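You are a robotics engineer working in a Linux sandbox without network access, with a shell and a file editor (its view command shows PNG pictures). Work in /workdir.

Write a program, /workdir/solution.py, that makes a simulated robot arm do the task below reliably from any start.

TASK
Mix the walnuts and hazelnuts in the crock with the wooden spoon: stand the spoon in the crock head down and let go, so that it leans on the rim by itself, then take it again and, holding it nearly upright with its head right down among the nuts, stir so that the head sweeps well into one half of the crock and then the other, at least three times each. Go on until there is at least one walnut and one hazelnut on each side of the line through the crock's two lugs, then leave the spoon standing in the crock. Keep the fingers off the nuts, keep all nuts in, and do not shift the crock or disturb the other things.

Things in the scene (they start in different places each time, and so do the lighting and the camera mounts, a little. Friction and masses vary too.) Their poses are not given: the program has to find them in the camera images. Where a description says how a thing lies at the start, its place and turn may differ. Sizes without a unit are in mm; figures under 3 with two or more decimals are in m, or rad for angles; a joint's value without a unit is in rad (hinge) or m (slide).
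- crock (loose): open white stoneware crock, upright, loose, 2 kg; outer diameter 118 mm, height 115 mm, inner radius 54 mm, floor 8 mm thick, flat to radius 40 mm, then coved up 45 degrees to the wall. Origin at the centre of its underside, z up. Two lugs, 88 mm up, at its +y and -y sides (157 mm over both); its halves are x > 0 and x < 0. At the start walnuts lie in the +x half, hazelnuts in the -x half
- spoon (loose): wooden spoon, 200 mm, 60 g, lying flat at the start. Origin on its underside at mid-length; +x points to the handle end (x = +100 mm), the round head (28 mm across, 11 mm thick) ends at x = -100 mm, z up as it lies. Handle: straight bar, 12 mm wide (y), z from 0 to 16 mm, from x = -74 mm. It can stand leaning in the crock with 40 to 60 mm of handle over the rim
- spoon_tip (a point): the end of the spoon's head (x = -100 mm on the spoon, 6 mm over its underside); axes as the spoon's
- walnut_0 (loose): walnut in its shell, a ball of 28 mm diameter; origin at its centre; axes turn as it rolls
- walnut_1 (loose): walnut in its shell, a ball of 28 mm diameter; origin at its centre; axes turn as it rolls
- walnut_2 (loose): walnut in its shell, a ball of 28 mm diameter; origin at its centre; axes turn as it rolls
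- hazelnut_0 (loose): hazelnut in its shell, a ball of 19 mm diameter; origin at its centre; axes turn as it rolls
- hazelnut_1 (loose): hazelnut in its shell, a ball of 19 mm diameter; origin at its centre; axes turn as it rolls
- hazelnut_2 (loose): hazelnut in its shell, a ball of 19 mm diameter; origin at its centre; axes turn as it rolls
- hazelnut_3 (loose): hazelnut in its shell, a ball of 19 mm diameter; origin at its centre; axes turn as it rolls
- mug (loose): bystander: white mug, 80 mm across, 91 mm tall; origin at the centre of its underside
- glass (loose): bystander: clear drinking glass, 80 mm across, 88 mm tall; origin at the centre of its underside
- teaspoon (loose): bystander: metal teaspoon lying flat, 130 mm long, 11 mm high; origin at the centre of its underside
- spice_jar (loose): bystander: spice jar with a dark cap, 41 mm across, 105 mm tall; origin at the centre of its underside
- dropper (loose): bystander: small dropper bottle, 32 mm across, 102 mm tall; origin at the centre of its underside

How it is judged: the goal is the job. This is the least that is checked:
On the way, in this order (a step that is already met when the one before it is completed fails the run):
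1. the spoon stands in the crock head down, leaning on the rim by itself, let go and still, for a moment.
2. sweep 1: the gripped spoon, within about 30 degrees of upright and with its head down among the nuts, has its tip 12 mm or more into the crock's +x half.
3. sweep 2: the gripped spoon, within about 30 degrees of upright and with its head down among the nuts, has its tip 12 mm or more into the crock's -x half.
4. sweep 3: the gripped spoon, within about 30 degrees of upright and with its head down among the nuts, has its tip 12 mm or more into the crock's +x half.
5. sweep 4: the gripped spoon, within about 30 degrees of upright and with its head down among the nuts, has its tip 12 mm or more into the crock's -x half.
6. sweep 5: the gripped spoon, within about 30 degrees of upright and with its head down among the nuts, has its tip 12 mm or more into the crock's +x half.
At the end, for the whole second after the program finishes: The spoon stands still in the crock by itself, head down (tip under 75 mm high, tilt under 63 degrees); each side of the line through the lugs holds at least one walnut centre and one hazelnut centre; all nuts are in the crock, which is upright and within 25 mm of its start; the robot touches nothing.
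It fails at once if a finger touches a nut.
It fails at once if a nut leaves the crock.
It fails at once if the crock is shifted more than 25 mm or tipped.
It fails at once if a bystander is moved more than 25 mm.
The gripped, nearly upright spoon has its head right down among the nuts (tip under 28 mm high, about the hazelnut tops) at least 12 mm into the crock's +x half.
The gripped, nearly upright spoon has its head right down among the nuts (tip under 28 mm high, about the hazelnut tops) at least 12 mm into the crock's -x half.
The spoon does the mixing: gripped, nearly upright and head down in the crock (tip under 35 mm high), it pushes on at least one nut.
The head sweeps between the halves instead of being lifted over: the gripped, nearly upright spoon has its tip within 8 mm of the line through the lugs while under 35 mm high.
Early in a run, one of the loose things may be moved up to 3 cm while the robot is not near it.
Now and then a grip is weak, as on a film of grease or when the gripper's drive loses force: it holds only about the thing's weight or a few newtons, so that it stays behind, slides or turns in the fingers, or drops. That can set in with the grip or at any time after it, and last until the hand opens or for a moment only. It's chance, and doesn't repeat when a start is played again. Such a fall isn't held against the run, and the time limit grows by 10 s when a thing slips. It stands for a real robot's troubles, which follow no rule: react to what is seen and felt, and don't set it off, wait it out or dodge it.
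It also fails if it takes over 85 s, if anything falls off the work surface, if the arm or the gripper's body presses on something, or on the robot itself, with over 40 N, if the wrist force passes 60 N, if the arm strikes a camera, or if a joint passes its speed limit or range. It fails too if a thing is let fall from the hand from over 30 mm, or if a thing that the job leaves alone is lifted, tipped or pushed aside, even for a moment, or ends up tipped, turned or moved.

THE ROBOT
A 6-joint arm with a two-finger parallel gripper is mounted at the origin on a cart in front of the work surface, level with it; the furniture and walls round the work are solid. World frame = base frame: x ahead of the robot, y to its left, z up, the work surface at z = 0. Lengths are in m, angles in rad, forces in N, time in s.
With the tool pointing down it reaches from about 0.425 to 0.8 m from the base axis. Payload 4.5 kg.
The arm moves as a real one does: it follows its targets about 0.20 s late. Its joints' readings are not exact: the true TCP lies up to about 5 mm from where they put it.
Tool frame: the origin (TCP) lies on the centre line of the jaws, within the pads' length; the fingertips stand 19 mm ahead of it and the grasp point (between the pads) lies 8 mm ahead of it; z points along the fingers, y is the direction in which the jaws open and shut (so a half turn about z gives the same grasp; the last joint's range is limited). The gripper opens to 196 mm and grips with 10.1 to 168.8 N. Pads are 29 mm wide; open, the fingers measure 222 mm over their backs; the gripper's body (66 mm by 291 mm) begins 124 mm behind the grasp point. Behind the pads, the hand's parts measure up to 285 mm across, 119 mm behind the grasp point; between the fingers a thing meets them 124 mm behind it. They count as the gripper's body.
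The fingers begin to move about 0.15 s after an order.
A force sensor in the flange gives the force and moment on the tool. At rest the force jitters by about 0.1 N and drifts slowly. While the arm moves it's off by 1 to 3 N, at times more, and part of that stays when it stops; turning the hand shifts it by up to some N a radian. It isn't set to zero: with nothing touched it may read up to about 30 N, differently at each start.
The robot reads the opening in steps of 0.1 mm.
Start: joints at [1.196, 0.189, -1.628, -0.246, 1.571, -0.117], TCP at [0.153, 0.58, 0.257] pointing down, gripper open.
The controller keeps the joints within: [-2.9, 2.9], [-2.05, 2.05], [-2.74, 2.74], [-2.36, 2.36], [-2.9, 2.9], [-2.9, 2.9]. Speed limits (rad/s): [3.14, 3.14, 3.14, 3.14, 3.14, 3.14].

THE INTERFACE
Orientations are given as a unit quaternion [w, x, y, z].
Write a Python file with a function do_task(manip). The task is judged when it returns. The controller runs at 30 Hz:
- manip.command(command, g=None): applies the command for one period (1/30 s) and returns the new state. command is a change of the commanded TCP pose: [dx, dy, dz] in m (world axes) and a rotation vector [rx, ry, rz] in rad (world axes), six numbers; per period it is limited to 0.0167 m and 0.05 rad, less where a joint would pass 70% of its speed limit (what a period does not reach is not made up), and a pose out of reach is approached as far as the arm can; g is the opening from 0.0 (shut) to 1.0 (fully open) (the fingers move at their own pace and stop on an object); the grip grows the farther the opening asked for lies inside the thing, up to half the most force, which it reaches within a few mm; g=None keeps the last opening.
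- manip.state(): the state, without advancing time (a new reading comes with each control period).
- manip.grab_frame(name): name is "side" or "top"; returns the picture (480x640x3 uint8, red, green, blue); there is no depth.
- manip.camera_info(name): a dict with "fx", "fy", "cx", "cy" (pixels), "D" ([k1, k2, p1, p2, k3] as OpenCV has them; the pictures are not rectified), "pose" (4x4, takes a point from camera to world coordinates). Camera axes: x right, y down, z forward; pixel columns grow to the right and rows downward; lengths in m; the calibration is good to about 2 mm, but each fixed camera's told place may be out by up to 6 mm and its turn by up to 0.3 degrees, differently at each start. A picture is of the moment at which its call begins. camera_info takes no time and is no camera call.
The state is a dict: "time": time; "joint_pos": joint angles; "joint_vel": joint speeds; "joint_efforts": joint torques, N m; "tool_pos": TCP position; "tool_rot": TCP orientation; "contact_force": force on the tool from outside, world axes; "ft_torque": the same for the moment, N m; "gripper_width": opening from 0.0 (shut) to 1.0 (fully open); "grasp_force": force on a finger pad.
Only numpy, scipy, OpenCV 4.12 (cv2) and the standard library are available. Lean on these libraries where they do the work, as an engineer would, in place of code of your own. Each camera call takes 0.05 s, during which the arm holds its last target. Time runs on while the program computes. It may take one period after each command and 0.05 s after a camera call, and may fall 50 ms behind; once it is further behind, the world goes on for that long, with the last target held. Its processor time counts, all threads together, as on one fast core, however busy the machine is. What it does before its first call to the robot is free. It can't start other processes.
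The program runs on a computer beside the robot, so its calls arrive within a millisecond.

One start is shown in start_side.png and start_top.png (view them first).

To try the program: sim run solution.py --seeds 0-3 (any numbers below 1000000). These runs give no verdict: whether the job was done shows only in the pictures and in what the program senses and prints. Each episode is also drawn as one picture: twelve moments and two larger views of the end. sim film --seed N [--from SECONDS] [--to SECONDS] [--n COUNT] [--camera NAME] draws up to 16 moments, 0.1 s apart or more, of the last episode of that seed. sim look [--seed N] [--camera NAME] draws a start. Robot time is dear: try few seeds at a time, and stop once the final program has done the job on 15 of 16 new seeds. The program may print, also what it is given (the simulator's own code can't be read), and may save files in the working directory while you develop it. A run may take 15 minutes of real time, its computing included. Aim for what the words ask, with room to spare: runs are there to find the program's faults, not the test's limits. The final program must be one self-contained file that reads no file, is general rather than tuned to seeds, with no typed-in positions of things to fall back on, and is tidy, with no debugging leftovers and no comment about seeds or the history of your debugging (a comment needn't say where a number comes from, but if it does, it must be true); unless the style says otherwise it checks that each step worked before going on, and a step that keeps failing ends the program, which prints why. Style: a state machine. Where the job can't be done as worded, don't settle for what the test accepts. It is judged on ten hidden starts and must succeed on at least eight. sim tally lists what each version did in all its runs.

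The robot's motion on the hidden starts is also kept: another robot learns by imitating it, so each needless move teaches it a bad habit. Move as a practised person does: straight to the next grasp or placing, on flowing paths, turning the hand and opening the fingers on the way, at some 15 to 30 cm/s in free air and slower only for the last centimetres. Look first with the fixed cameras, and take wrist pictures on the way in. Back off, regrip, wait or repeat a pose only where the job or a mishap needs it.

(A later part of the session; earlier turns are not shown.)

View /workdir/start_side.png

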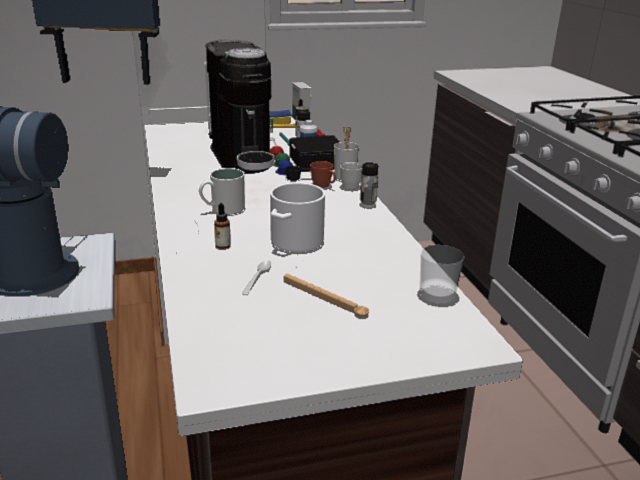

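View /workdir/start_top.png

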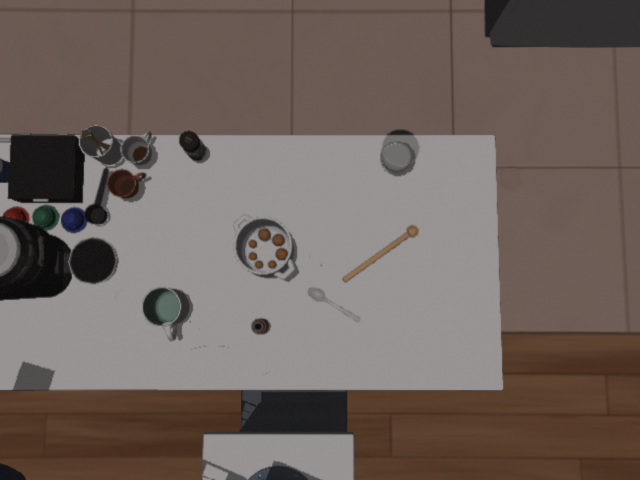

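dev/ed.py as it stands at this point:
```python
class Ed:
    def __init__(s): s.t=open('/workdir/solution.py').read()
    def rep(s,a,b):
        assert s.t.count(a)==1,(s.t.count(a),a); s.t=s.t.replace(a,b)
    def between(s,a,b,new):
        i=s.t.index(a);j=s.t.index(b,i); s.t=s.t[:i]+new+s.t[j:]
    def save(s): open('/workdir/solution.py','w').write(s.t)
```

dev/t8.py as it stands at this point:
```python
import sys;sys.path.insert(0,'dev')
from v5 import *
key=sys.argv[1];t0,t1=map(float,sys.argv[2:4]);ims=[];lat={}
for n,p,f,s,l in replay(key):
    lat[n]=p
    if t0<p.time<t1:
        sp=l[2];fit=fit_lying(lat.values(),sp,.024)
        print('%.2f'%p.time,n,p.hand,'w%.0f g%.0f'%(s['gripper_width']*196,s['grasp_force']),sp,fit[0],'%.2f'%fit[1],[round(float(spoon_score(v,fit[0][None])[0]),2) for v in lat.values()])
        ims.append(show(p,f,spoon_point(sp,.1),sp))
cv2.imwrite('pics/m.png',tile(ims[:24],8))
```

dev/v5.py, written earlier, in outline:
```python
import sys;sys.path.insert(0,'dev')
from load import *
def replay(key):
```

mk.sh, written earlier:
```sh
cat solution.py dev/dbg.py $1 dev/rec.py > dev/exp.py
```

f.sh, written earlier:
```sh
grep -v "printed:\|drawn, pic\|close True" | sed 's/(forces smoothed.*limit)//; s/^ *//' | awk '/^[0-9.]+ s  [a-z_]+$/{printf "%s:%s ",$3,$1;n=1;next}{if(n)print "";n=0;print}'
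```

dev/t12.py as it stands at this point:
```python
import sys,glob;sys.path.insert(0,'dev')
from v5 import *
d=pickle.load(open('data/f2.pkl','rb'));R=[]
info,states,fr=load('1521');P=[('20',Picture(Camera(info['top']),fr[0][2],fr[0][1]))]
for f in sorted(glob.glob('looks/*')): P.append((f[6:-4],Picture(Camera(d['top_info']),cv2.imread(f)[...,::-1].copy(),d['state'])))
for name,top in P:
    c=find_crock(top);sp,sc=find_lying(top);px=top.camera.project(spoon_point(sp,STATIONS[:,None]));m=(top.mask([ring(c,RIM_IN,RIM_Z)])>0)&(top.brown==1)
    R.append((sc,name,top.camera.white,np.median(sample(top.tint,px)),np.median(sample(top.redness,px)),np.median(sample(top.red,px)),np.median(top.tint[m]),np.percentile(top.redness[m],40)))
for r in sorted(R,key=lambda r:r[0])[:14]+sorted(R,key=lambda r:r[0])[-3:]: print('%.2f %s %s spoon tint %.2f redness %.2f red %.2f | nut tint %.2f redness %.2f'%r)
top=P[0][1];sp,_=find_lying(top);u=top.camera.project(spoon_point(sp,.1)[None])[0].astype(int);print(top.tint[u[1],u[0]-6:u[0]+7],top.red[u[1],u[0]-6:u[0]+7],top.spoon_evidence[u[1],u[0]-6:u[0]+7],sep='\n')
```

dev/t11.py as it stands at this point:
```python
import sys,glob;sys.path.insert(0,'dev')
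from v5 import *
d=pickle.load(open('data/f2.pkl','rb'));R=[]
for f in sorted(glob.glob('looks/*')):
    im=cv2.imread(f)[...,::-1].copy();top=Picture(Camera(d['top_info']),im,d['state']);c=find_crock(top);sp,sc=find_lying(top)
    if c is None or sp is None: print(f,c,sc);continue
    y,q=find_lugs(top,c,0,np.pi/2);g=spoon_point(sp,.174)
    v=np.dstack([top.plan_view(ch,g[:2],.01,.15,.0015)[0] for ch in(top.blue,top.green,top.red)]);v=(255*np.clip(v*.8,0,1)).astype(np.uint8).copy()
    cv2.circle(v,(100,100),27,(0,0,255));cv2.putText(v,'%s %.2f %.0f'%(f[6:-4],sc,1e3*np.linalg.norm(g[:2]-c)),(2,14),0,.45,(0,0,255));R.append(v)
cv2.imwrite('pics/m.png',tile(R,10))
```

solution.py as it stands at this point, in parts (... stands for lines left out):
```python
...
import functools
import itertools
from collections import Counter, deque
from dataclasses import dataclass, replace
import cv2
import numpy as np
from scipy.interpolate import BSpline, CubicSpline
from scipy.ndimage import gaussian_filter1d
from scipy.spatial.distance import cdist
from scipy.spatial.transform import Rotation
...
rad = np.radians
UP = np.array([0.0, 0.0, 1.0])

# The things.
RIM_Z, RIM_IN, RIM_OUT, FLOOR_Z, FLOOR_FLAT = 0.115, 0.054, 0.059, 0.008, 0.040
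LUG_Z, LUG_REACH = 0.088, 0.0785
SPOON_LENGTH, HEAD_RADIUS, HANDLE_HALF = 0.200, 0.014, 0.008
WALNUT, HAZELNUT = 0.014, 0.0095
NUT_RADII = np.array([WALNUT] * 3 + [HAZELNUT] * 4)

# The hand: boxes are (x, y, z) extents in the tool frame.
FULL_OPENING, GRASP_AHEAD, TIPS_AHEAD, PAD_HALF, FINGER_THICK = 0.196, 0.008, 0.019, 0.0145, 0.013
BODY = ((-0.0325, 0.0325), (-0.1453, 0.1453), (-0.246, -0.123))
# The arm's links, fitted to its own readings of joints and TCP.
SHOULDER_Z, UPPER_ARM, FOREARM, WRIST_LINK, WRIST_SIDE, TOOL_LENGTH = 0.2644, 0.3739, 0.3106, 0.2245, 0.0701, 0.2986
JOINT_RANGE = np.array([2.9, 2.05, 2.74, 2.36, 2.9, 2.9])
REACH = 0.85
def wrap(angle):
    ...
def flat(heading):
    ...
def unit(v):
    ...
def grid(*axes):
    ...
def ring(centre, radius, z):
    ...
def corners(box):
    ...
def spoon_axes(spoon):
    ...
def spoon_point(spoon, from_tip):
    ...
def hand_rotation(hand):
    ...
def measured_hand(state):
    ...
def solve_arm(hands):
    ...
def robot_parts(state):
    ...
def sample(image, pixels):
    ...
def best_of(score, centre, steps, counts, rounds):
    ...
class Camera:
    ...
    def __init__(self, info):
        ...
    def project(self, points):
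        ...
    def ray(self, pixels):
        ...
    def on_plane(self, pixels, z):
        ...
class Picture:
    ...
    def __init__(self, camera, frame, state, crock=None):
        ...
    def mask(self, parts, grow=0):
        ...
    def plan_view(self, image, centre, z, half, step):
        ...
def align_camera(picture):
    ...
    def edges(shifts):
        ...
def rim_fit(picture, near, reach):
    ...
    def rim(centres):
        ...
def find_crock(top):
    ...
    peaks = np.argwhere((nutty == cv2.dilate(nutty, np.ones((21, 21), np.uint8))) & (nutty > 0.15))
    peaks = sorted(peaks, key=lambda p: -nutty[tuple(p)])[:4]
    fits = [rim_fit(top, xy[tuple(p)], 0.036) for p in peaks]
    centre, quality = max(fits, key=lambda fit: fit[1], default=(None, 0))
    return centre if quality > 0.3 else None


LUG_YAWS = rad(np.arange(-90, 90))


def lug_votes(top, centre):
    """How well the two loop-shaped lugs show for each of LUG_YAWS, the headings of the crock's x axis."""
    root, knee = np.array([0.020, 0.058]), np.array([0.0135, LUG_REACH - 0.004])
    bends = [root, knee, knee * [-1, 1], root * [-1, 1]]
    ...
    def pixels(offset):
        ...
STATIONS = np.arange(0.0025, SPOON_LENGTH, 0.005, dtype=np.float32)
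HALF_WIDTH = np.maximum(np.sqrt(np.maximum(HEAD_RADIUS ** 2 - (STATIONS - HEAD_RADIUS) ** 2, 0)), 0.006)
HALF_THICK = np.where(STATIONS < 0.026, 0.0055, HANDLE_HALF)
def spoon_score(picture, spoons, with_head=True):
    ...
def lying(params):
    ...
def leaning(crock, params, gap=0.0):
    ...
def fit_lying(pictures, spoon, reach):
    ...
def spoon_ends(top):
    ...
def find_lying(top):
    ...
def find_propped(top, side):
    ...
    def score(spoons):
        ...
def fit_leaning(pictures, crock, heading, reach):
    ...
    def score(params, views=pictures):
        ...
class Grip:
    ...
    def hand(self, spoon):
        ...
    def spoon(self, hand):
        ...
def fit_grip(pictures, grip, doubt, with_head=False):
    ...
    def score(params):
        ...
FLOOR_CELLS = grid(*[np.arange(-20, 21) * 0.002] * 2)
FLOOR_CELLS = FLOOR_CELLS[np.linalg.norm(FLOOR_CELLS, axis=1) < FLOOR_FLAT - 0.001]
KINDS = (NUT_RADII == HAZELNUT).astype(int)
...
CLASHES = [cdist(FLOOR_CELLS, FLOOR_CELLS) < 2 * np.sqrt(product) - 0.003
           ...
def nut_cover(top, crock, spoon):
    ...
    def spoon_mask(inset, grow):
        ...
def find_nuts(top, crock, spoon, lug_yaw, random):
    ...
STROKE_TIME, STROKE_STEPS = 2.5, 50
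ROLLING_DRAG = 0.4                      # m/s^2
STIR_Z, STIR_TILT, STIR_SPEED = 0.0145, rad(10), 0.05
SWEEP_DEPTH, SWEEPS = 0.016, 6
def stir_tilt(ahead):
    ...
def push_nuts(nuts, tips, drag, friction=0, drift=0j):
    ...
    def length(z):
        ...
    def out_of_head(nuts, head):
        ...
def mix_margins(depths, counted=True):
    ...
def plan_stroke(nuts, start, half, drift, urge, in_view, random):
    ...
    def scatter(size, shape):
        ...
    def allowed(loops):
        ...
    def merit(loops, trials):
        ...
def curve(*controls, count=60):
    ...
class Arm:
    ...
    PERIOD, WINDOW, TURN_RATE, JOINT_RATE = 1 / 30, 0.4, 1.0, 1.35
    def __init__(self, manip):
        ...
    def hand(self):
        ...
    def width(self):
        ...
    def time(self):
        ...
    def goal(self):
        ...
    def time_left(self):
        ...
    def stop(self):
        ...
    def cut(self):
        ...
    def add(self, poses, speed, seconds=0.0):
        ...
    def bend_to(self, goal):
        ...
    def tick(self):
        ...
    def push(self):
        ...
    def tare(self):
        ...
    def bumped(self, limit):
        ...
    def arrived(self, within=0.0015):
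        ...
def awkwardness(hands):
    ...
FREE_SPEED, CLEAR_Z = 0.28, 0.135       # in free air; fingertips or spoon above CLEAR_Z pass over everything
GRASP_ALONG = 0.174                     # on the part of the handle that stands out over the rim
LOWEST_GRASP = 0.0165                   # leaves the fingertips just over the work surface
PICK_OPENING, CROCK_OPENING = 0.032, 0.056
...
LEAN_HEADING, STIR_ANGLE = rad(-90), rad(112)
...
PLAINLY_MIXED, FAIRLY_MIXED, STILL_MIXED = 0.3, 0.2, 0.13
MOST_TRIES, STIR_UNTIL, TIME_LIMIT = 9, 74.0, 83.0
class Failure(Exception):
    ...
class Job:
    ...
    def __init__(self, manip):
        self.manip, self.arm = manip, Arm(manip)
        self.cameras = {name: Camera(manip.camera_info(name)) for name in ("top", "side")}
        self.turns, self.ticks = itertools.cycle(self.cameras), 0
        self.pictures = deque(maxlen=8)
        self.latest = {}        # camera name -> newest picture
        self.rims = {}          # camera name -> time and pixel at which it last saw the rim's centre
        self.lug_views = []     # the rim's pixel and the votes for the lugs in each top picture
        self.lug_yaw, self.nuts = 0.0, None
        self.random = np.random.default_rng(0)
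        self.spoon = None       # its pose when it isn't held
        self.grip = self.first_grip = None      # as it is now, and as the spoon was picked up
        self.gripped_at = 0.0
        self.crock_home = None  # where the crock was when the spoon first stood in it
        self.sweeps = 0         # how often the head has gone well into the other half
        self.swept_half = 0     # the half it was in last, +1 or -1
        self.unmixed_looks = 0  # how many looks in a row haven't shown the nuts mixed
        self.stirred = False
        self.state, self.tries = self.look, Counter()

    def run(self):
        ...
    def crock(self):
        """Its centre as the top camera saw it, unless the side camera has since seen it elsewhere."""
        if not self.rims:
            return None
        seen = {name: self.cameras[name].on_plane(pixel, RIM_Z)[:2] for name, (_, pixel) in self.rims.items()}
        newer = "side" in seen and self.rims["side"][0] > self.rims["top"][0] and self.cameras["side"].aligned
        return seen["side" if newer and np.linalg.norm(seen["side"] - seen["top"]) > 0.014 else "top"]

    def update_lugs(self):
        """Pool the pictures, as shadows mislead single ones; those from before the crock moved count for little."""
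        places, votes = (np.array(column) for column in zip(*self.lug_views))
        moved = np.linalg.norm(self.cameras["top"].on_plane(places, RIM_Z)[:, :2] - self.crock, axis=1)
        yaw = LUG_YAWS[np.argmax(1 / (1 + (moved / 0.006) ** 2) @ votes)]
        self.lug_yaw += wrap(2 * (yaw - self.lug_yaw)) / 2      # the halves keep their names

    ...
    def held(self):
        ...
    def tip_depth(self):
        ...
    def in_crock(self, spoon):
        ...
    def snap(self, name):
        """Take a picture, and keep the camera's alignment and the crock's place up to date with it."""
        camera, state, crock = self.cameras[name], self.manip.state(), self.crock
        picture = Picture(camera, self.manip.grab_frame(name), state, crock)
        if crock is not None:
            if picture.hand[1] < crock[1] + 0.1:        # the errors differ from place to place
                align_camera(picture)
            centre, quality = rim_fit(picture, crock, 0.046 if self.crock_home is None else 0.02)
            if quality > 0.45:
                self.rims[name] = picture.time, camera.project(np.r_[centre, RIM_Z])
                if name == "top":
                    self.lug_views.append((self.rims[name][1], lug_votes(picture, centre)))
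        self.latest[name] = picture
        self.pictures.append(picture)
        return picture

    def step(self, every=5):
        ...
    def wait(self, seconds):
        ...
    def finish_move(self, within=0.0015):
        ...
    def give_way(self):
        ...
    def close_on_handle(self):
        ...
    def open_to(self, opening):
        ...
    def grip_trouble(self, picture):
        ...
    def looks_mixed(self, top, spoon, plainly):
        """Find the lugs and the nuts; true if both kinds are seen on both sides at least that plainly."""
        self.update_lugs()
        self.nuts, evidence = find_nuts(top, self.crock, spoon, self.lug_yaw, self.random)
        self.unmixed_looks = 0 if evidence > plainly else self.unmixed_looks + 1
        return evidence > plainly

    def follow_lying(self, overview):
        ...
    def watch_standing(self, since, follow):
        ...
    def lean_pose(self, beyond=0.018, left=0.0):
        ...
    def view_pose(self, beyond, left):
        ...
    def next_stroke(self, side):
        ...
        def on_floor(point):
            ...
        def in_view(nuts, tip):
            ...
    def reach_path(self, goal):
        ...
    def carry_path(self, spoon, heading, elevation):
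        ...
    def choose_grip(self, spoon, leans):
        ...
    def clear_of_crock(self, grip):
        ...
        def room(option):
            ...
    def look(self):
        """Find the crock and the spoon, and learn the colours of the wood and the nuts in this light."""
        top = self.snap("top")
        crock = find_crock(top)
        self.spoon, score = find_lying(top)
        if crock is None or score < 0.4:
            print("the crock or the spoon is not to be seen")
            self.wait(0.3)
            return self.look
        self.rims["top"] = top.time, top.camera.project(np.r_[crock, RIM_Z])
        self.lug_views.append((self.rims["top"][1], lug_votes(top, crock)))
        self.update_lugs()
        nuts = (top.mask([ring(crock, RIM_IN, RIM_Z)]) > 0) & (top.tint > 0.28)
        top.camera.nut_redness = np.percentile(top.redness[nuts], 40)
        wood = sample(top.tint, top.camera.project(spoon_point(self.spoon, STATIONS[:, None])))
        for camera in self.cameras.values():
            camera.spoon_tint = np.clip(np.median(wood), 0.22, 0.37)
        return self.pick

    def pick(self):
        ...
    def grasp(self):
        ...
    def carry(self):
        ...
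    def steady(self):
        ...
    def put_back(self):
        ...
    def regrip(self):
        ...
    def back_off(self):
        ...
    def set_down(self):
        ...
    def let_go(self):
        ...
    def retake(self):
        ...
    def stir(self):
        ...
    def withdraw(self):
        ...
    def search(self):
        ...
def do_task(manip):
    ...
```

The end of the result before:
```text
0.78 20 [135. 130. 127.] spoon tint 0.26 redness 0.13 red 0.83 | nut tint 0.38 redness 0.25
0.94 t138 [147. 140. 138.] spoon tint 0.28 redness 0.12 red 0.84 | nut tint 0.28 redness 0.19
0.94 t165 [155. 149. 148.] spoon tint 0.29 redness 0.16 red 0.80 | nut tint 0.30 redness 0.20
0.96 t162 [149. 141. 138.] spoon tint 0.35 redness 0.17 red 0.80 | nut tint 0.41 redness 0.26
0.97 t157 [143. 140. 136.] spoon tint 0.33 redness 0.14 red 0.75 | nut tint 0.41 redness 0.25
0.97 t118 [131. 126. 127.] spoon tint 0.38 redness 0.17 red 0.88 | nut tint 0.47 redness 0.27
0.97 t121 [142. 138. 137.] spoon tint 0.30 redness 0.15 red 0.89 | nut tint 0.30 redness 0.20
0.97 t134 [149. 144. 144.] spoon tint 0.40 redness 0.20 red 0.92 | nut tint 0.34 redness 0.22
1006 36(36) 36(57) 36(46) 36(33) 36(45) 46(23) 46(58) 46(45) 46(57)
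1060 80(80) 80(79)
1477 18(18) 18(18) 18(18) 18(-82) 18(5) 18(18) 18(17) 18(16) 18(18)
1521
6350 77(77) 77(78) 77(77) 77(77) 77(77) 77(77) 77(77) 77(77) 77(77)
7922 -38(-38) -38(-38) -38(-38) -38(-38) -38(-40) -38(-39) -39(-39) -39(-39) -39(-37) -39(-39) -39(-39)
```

```bash
cd /workdir && cat > dev/e14.py <<'E'
from ed import Ed
e=Ed()
e.rep('''                if name == "top":
                    self.lug_views.append((self.rims[name][1], lug_votes(picture, centre)))
''','''                if name == "top" and np.linalg.norm(picture.hand[:2] - centre) > 0.2:
                    self.note_lugs(picture, centre)
''')
e.between("    def update_lugs(self):","    @property\n    def held",'''    def note_lugs(self, top, centre):
        """Pool the pictures, as shadows mislead single ones; those from before the crock moved count for little."""
        self.lug_views.append((centre, lug_votes(top, centre)))
        votes = sum(votes / (1 + (np.linalg.norm(place - centre) / 0.008) ** 2) for place, votes in self.lug_views)
        self.lug_yaw += wrap(2 * (LUG_YAWS[votes.argmax()] - self.lug_yaw)) / 2      # the halves keep their names

''')
e.rep('''        self.lug_views.append((self.rims["top"][1], lug_votes(top, crock)))
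        self.update_lugs()
''','''        self.note_lugs(top, crock)
''')
e.rep("                    self.update_lugs()\n","");e.rep("        self.update_lugs()\n","")
e.rep("Find the lugs and the nuts;","Find the nuts;")
e.rep("# the rim's pixel and the votes for the lugs in each top picture","# the crock's centre and the votes for its lugs, from pictures with the hand away")
e.save()
E
cd dev; python3 e14.py; cd ..; sed -i 's/top.brown==1/top.tint>.28/; s/p.brown==1/p.tint>.28/' dev/v5.py; rm data/fr_* data/run_* data/dbg_* data/nut_*; sh mk.sh; sim run dev/exp.py --seeds 20,125,132,164,166,138 | sh dev/f.sh
```

```text
seed 20: ran (38.29 s, 1.07 s of it while the program computed)
peaks : {'wrist_N': 5.9, 'joint_speed': 0.48}
look:0.0 pick:0.0 grasp:5.9 carry:6.3 set_down:8.9 let_go:10.4 retake:10.8 
13.7 nuts False 0.00 sweeps 0 -23 -23 -37 8 29 30 6 [-3. 24. 12.] crock [ 0.6367 -0.0828] lug -63
stir:14.3 
18.7 nuts False 0.00 sweeps 2 -33 -24 3 28 11 29 26 [ 6. 11. 14.] crock [ 0.6349 -0.0775] lug -63
22.4 nuts False 0.00 sweeps 4 -33 -23 1 36 7 26 29 [-1. 13. 13.] crock [ 0.6343 -0.0773] lug -63
26.1 nuts False 0.00 sweeps 6 1 -32 -23 2 29 37 26 [-5. 12. 13.] crock [ 0.6343 -0.0776] lug -63
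30.3 nuts False 0.00 sweeps 8 -24 -6 21 23 35 35 0 [-8. 10. 14.] crock [ 0.6351 -0.0784] lug -63
35.0 nuts True 0.32 sweeps 10 7 -27 27 9 25 31 -9 [ 0. 12. 14.] crock [ 0.6353 -0.0808] lug -63
set_down:35.0 let_go:35.5 withdraw:35.9 
36.7 nuts True 0.44 sweeps 10 4 24 -30 22 7 -10 29 [ 1. 45. 17.] crock [ 0.6351 -0.084 ] lug -63
crock shift max 4.1 mm
done: the nuts are mixed and the spoon stands in the crock
log 1521
seed 125: ran (33.01 s, 0.69 s of it while the program computed)
peaks : {'wrist_N': 14.6, 'joint_speed': 0.49}
look:0.0 pick:0.0 
bump 4.82 14 [ 0.5463 -0.1714  0.0325  1.0336  0.2092]
back_off:4.8 pick:5.7 grasp:8.1 carry:8.5 set_down:12.2 let_go:13.6 retake:14.0 
16.2 nuts False 0.00 sweeps 0 -14 -19 -34 37 9 12 26 [-1. 30. 12.] crock [ 0.498  -0.0847] lug 80
stir:16.8 
21.3 nuts True 0.59 sweeps 2 6 29 -25 35 -21 28 12 [ 0. 10. 13.] crock [ 0.498  -0.0839] lug 80
25.4 nuts True 0.31 sweeps 4 29 -26 6 26 12 -7 35 [-4. 14. 14.] crock [ 0.498  -0.0842] lug 80
29.7 nuts True 0.61 sweeps 6 24 0 -26 -23 36 29 -34 [ 6. 10. 14.] crock [ 0.498  -0.0844] lug 80
set_down:29.6 let_go:30.2 withdraw:30.6 
31.5 nuts True 0.65 sweeps 6 0 -26 24 35 34 -23 -34 [ 4. 26. 14.] crock [ 0.4983 -0.0839] lug 80
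crock shift max 1.0 mm
done: the nuts are mixed and the spoon stands in the crock
log 1060
seed 132: stopped at 4.64 s: the force at the wrist passed 60 N (4.64 s)
peaks : {'wrist_N': 60.12, 'joint_speed': 0.25}
look:0.0 pick:0.0 
bump 4.57 14 [ 0.6883 -0.2874  0.101  -0.3278  0.2056]
back_off:4.6 
crock shift max 0.0 mm
seed 164: ran (28.34 s, 0.59 s of it while the program computed)
peaks : {'wrist_N': 4.55, 'joint_speed': 0.49}
look:0.0 pick:0.0 grasp:4.9 carry:5.3 set_down:9.1 let_go:10.5 retake:10.9 
13.1 nuts False 0.00 sweeps 0 -17 -33 -16 12 15 32 33 [ 2. 37. 12.] crock [ 0.5642 -0.0317] lug 33
stir:13.8 
17.9 nuts True 0.74 sweeps 2 -30 16 -11 1 -19 30 23 [-5. 12. 14.] crock [ 0.5644 -0.0317] lug 33
21.6 nuts True 0.70 sweeps 4 -11 -31 16 -19 1 31 23 [ 3. 12. 14.] crock [ 0.5644 -0.0315] lug 33
25.0 nuts True 0.67 sweeps 6 -31 16 -11 0 31 -19 23 [ 2. 14. 14.] crock [ 0.5649 -0.031 ] lug 33
set_down:25.0 let_go:25.5 withdraw:25.9 
26.9 nuts True 1.10 sweeps 6 16 -10 -31 24 -26 31 -8 [-2. 26. 12.] crock [ 0.5647 -0.0307] lug 33
crock shift max 1.4 mm
done: the nuts are mixed and the spoon stands in the crock
log 9521
seed 166: ran (30.56 s, 0.57 s of it while the program computed)
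peaks : {'wrist_N': 3.71, 'joint_speed': 0.47}
look:0.0 pick:0.0 grasp:5.3 carry:5.7 set_down:9.5 let_go:10.9 retake:11.3 
13.9 nuts False 0.00 sweeps 0 18 34 15 -22 -11 -22 -10 [11. 38. 12.] crock [ 0.5042 -0.1539] lug -90
stir:14.5 
18.6 nuts False 0.27 sweeps 2 -32 24 32 5 -2 -32 -20 [-6. 12. 14.] crock [ 0.504  -0.1542] lug -90
23.0 nuts True 0.42 sweeps 4 6 30 -20 -34 5 -34 36 [-6. 19. 14.] crock [ 0.5037 -0.1539] lug -90
27.2 nuts True 0.99 sweeps 6 30 -20 6 11 -34 -34 36 [-2. 17. 14.] crock [ 0.5037 -0.1537] lug -90
set_down:27.2 let_go:27.8 withdraw:28.2 
29.1 nuts True 0.84 sweeps 6 30 -20 6 -36 11 -38 36 [-4. 29. 12.] crock [ 0.5035 -0.1537] lug -90
crock shift max 1.3 mm
done: the nuts are mixed and the spoon stands in the crock
log 8784
seed 138: ran (29.06 s, 0.54 s of it while the program computed)
peaks : {'wrist_N': 4.26, 'joint_speed': 0.48}
look:0.0 pick:0.0 grasp:5.8 carry:6.2 set_down:8.9 let_go:10.3 retake:10.8 
12.9 nuts False 0.00 sweeps 0 -18 -34 -16 11 30 33 13 [ 1. 29. 12.] crock [0.5867 0.0345] lug -22
stir:13.7 
18.3 nuts True 0.33 sweeps 2 -8 -30 18 4 24 -14 -28 [ 1. 20. 14.] crock [0.5864 0.0345] lug -22
22.3 nuts True 0.51 sweeps 4 21 -8 33 6 27 -30 -14 [-5. 13. 13.] crock [0.5864 0.0345] lug -22
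25.8 nuts True 0.59 sweeps 6 2 -16 27 6 -32 -14 26 [-3. 18. 13.] crock [0.5844 0.034 ] lug -22
set_down:25.8 let_go:26.4 withdraw:26.8 
27.7 nuts True 0.57 sweeps 6 -18 0 25 -7 -30 15 29 [ 1. 40. 12.] crock [0.5844 0.034 ] lug -22
crock shift max 2.8 mm
done: the nuts are mixed and the spoon stands in the crock
log 4782
6 run
```

```bash
cd /workdir && sim film --seed 132 --from 0 --to 4.6 --n 8 --camera top; python3 dev/t8.py 1060 3.6 8.2 | cut -c1-200
```

View /workdir/pics/m.png

```text
picture: /workdir/pics/part_4_132.png
3.63 side [ 0.5408 -0.1608  0.1613  1.038   0.2057] w24 g0 [ 0.4701 -0.2947  0.008   1.0414  0.    ] [ 0.47   -0.2944  0.008   1.0359  0.    ] 1.41 [0.77, 0.64]
3.82 top [ 0.5433 -0.1685  0.1224  1.0355  0.2079] w24 g0 [ 0.4696 -0.2948  0.008   1.0359  0.    ] [ 0.4704 -0.294   0.008   1.0359  0.    ] 1.31 [0.66, 0.65]
4.00 side [ 0.5438 -0.1696  0.0928  1.0352  0.2082] w24 g0 [ 0.47   -0.2944  0.008   1.0359  0.    ] [ 0.4704 -0.2944  0.008   1.0359  0.    ] 1.29 [0.67, 0.62]
4.18 top [ 0.5439 -0.1697  0.0712  1.0352  0.2083] w24 g0 [ 0.4704 -0.2944  0.008   1.0359  0.    ] [ 0.4712 -0.2943  0.008   1.0414  0.    ] 1.29 [0.67, 0.62]
4.37 side [ 0.5448 -0.1704  0.0562  1.0345  0.2087] w24 g2 [ 0.4704 -0.2948  0.008   1.0359  0.    ] [ 0.4708 -0.2943  0.008   1.0414  0.    ] 1.24 [0.66, 0.58]
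4.55 top [ 0.5454 -0.1709  0.0449  1.0341  0.2091] w24 g4 [ 0.4704 -0.2948  0.008   1.0359  0.    ] [ 0.4708 -0.295   0.008   1.0414  0.    ] 1.22 [0.66, 0.56]
4.73 side [ 0.546  -0.1712  0.0363  1.0338  0.2092] w24 g4 [ 0.4712 -0.295   0.008   1.0414  0.    ] [ 0.4708 -0.2948  0.008   1.0359  0.    ] 1.26 [0.66, 0.59]
4.95 top [ 0.5461 -0.1716  0.0296  1.0336  0.2096] w24 g4 [ 0.4712 -0.295   0.008   1.0414  0.    ] [ 0.4708 -0.2948  0.008   1.0359  0.    ] 1.25 [0.66, 0.59]
5.17 side [ 0.5445 -0.1709  0.0379  1.035   0.2099] w24 g0 [ 0.4712 -0.295   0.008   1.0414  0.    ] [ 0.4711 -0.2948  0.008   1.0359  0.    ] 1.27 [0.67, 0.6]
5.38 top [ 0.5456 -0.1712  0.0701  1.0347  0.2095] w24 g0 [ 0.4712 -0.295   0.008   1.0414  0.    ] [ 0.4711 -0.2948  0.008   1.0359  0.    ] 1.27 [0.67, 0.6]
5.60 side [ 0.5463 -0.1714  0.0963  1.0342  0.209 ] w24 g0 [ 0.4712 -0.295   0.008   1.0414  0.    ] [ 0.4711 -0.2944  0.008   1.0359  0.    ] 1.30 [0.67, 0.64]
5.78 top [ 0.546  -0.1713  0.1011  1.0343  0.2092] w24 g0 [ 0.4708 -0.2948  0.008   1.0359  0.    ] [ 0.4708 -0.2948  0.008   1.0359  0.    ] 1.29 [0.65, 0.64]
5.97 side [ 0.5462 -0.1713  0.1013  1.0335  0.2088] w24 g0 [ 0.4708 -0.2948  0.008   1.0359  0.    ] [ 0.4712 -0.2947  0.008   1.0414  0.    ] 1.26 [0.65, 0.61]
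6.15 top [ 0.5459 -0.17    0.0893  1.0347  0.2086] w24 g0 [ 0.4712 -0.2947  0.008   1.0414  0.    ] [ 0.4712 -0.2943  0.008   1.0414  0.    ] 1.28 [0.66, 0.61]
6.33 side [ 0.5453 -0.1693  0.0704  1.0355  0.2089] w24 g0 [ 0.4708 -0.2944  0.008   1.0359  0.    ] [ 0.4712 -0.2943  0.008   1.0414  0.    ] 1.24 [0.66, 0.58]
6.52 top [ 0.5452 -0.1692  0.0547  1.0357  0.2089] w24 g0 [ 0.4712 -0.2943  0.008   1.0414  0.    ] [ 0.4712 -0.2943  0.008   1.0414  0.    ] 1.24 [0.66, 0.58]
6.70 side [ 0.5455 -0.1692  0.0432  1.0356  0.2087] w24 g1 [ 0.4712 -0.2947  0.008   1.0414  0.    ] [ 0.4711 -0.2944  0.008   1.0359  0.    ] 1.29 [0.68, 0.61]
6.88 top [ 0.5461 -0.1694  0.0344  1.0353  0.2084] w24 g2 [ 0.4708 -0.2948  0.008   1.0359  0.    ] [ 0.4711 -0.2944  0.008   1.0359  0.    ] 1.28 [0.67, 0.61]
7.07 side [ 0.5466 -0.1696  0.0265  1.035   0.2084] w24 g3 [ 0.4708 -0.2948  0.008   1.0359  0.    ] [ 0.4715 -0.2944  0.008   1.0359  0.    ] 1.28 [0.67, 0.61]
7.25 top [ 0.547  -0.1699  0.0207  1.0347  0.2085] w24 g4 [ 0.4708 -0.2948  0.008   1.0359  0.    ] [ 0.4715 -0.2948  0.008   1.0359  0.    ] 1.29 [0.68, 0.61]
7.43 side [ 0.5472 -0.17    0.0188  1.0347  0.2084] w24 g4 [ 0.4708 -0.2948  0.008   1.0359  0.    ] [ 0.4707 -0.2952  0.008   1.0305  0.    ] 1.29 [0.67, 0.62]
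7.62 top [ 0.5472 -0.17    0.0185  1.0346  0.2084] w24 g4 [ 0.4708 -0.2948  0.008   1.0359  0.    ] [ 0.4711 -0.2955  0.008   1.0359  0.    ] 1.29 [0.67, 0.62]
7.80 side [ 0.5472 -0.17    0.0185  1.0346  0.2084] w24 g4 [ 0.4708 -0.2948  0.008   1.0359  0.    ] [ 0.4715 -0.2948  0.008   1.0359  0.    ] 1.30 [0.68, 0.62]
7.98 top [ 0.5472 -0.17    0.0185  1.0346  0.2084] w24 g4 [ 0.4708 -0.2948  0.008   1.0359  0.    ] [ 0.4715 -0.2948  0.008   1.0359  0.    ] 1.30 [0.68, 0.62]
```

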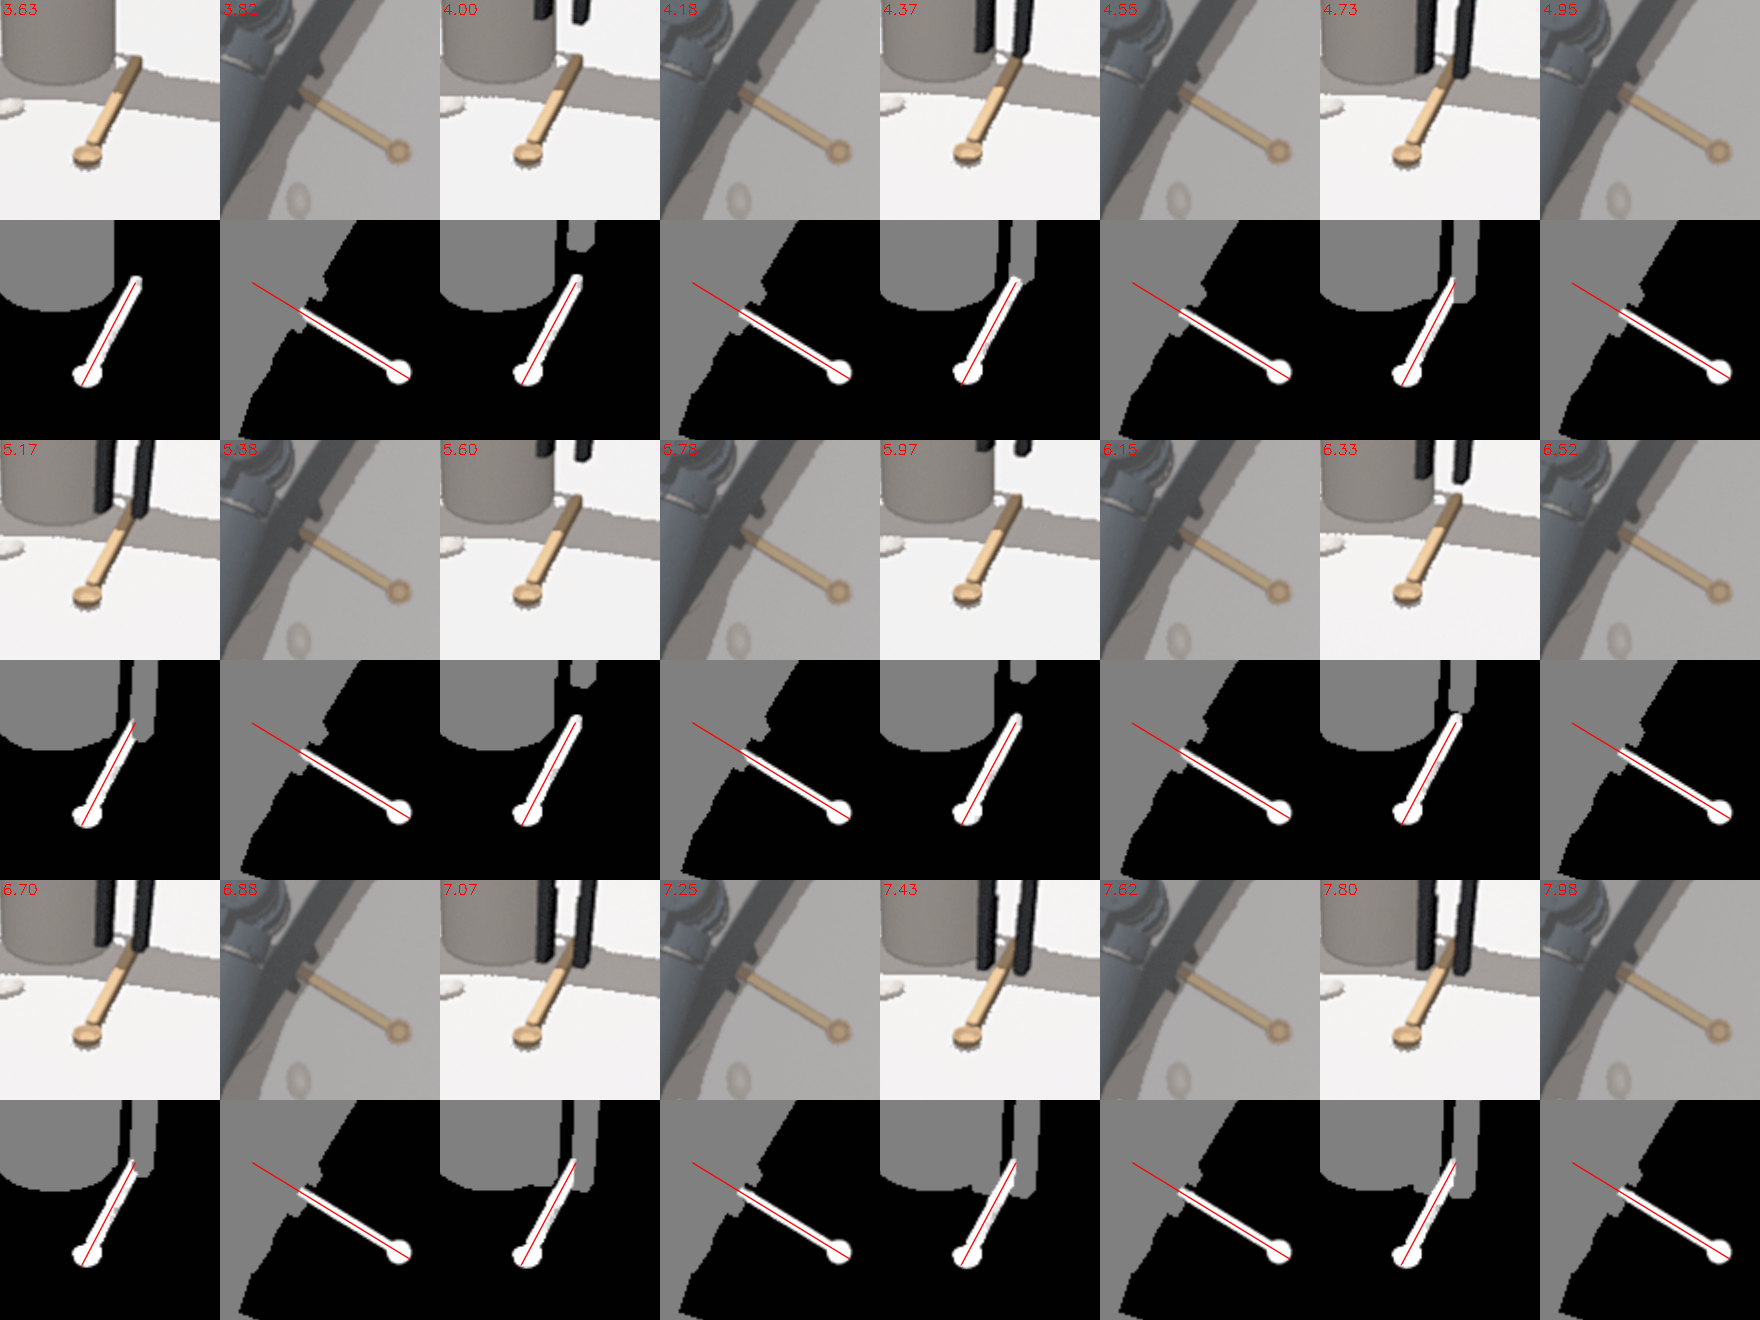

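View /workdir/pics/part_4_132.png

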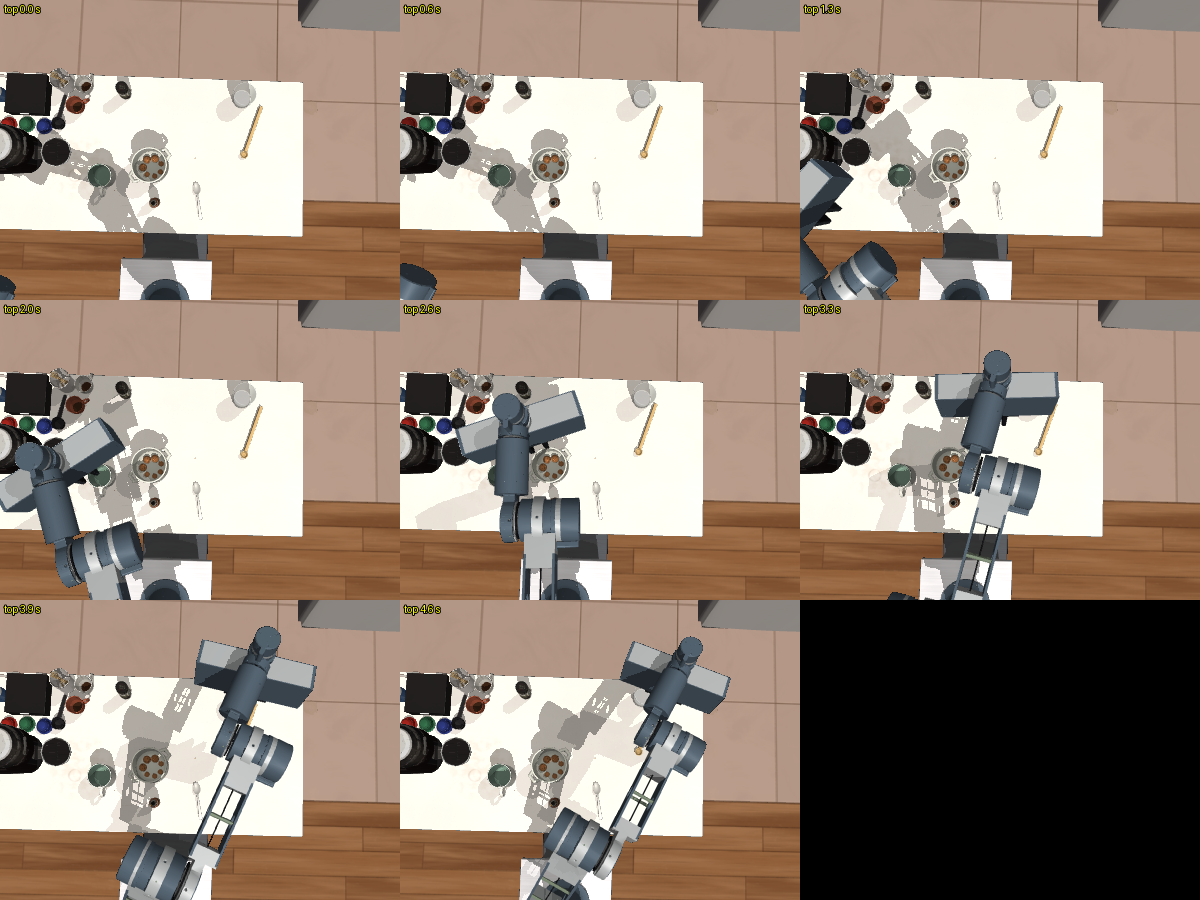

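```bash
cd /workdir && cat > dev/e15.py <<'E'
from ed import Ed
e=Ed()
e.rep("WALNUT, HAZELNUT = ","CUP_RADIUS, CUP_Z = 0.040, 0.088        # the glass, and near enough the mug\nWALNUT, HAZELNUT = ")
e.rep("LUG_YAWS = rad(",'''def find_cup(top, near, crock):
    """Centre of the rim of a glass or mug that stands close to a place, or None."""
    inner, outer = ring((0, 0), CUP_RADIUS - 0.003, CUP_Z), ring((0, 0), CUP_RADIUS + 0.003, CUP_Z)

    def edge(centres):
        at = np.insert(centres, 2, 0, axis=1)[:, None]
        inside, outside = (sample(top.green, top.camera.project(at + points)) for points in (inner, outer))
        contrast = np.tanh(np.abs(outside - inside) / (outside + inside + 0.02) * 25)
        return contrast.mean(1) * (np.linalg.norm(centres - crock, axis=1) > RIM_OUT + CUP_RADIUS)

    centre, quality = best_of(edge, near, (0.003, 0.003), (42, 42), 2)
    print(round(float(quality),2),end=' ')
    return centre if quality > 0.0 else None


LUG_YAWS = rad(''')
e.save()
E
cd dev; python3 e15.py; cd ..; cat > dev/t11.py <<'E'
import sys,glob,time;sys.path.insert(0,'dev')
from v5 import *
d=pickle.load(open('data/f2.pkl','rb'));R=[]
for f in sorted(glob.glob('looks/*')):
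    im=cv2.imread(f)[...,::-1].copy();top=Picture(Camera(d['top_info']),im,d['state']);c=find_crock(top);sp,sc=find_lying(top)
    g=spoon_point(sp,.174);t=time.time();print(f[7:-4],end=':');cup=find_cup(top,g[:2],c);t=time.time()-t
    v=np.dstack([top.plan_view(ch,g[:2],.088,.17,.0017)[0] for ch in(top.blue,top.green,top.red)]);v=(255*np.clip(v*.8,0,1)).astype(np.uint8).copy()
    if cup is not None: q=(cup-g[:2])/.0017+100;cv2.circle(v,(int(q[1]+.5),int(q[0]+.5)),24,(0,0,255))
    cv2.putText(v,f[7:-4],(2,14),0,.45,(0,0,255));R.append(v)
print(t);cv2.imwrite('pics/m.png',tile(R,10))
E
python3 dev/t11.py
```

View /workdir/pics/m.png

```text
100:0.35 101:0.47 102:0.62 103:0.56 104:0.38 105:0.44 106:0.45 107:0.36 108:0.39 109:0.63 110:0.95 111:0.44 112:0.37 113:0.92 114:0.36 115:0.34 116:0.57 117:0.53 118:0.65 119:0.52 120:0.47 121:0.96 122:0.54 123:0.73 124:0.98 125:0.95 126:0.39 127:0.55 128:0.37 129:0.63 130:0.47 131:0.4 132:0.8 133:0.36 134:0.52 135:0.61 136:0.51 137:0.93 138:0.97 139:0.56 140:0.65 141:0.48 142:0.72 143:0.35 144:0.35 145:0.36 146:0.44 147:0.55 148:0.47 149:0.47 150:0.76 151:0.46 152:0.96 153:0.48 154:0.89 155:0.34 156:0.53 157:0.45 158:0.96 159:0.46 160:0.45 161:0.39 162:0.85 163:0.5 164:0.6 165:0.44 166:0.98 167:0.38 168:0.52 169:0.35 0.020267963409423828
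```

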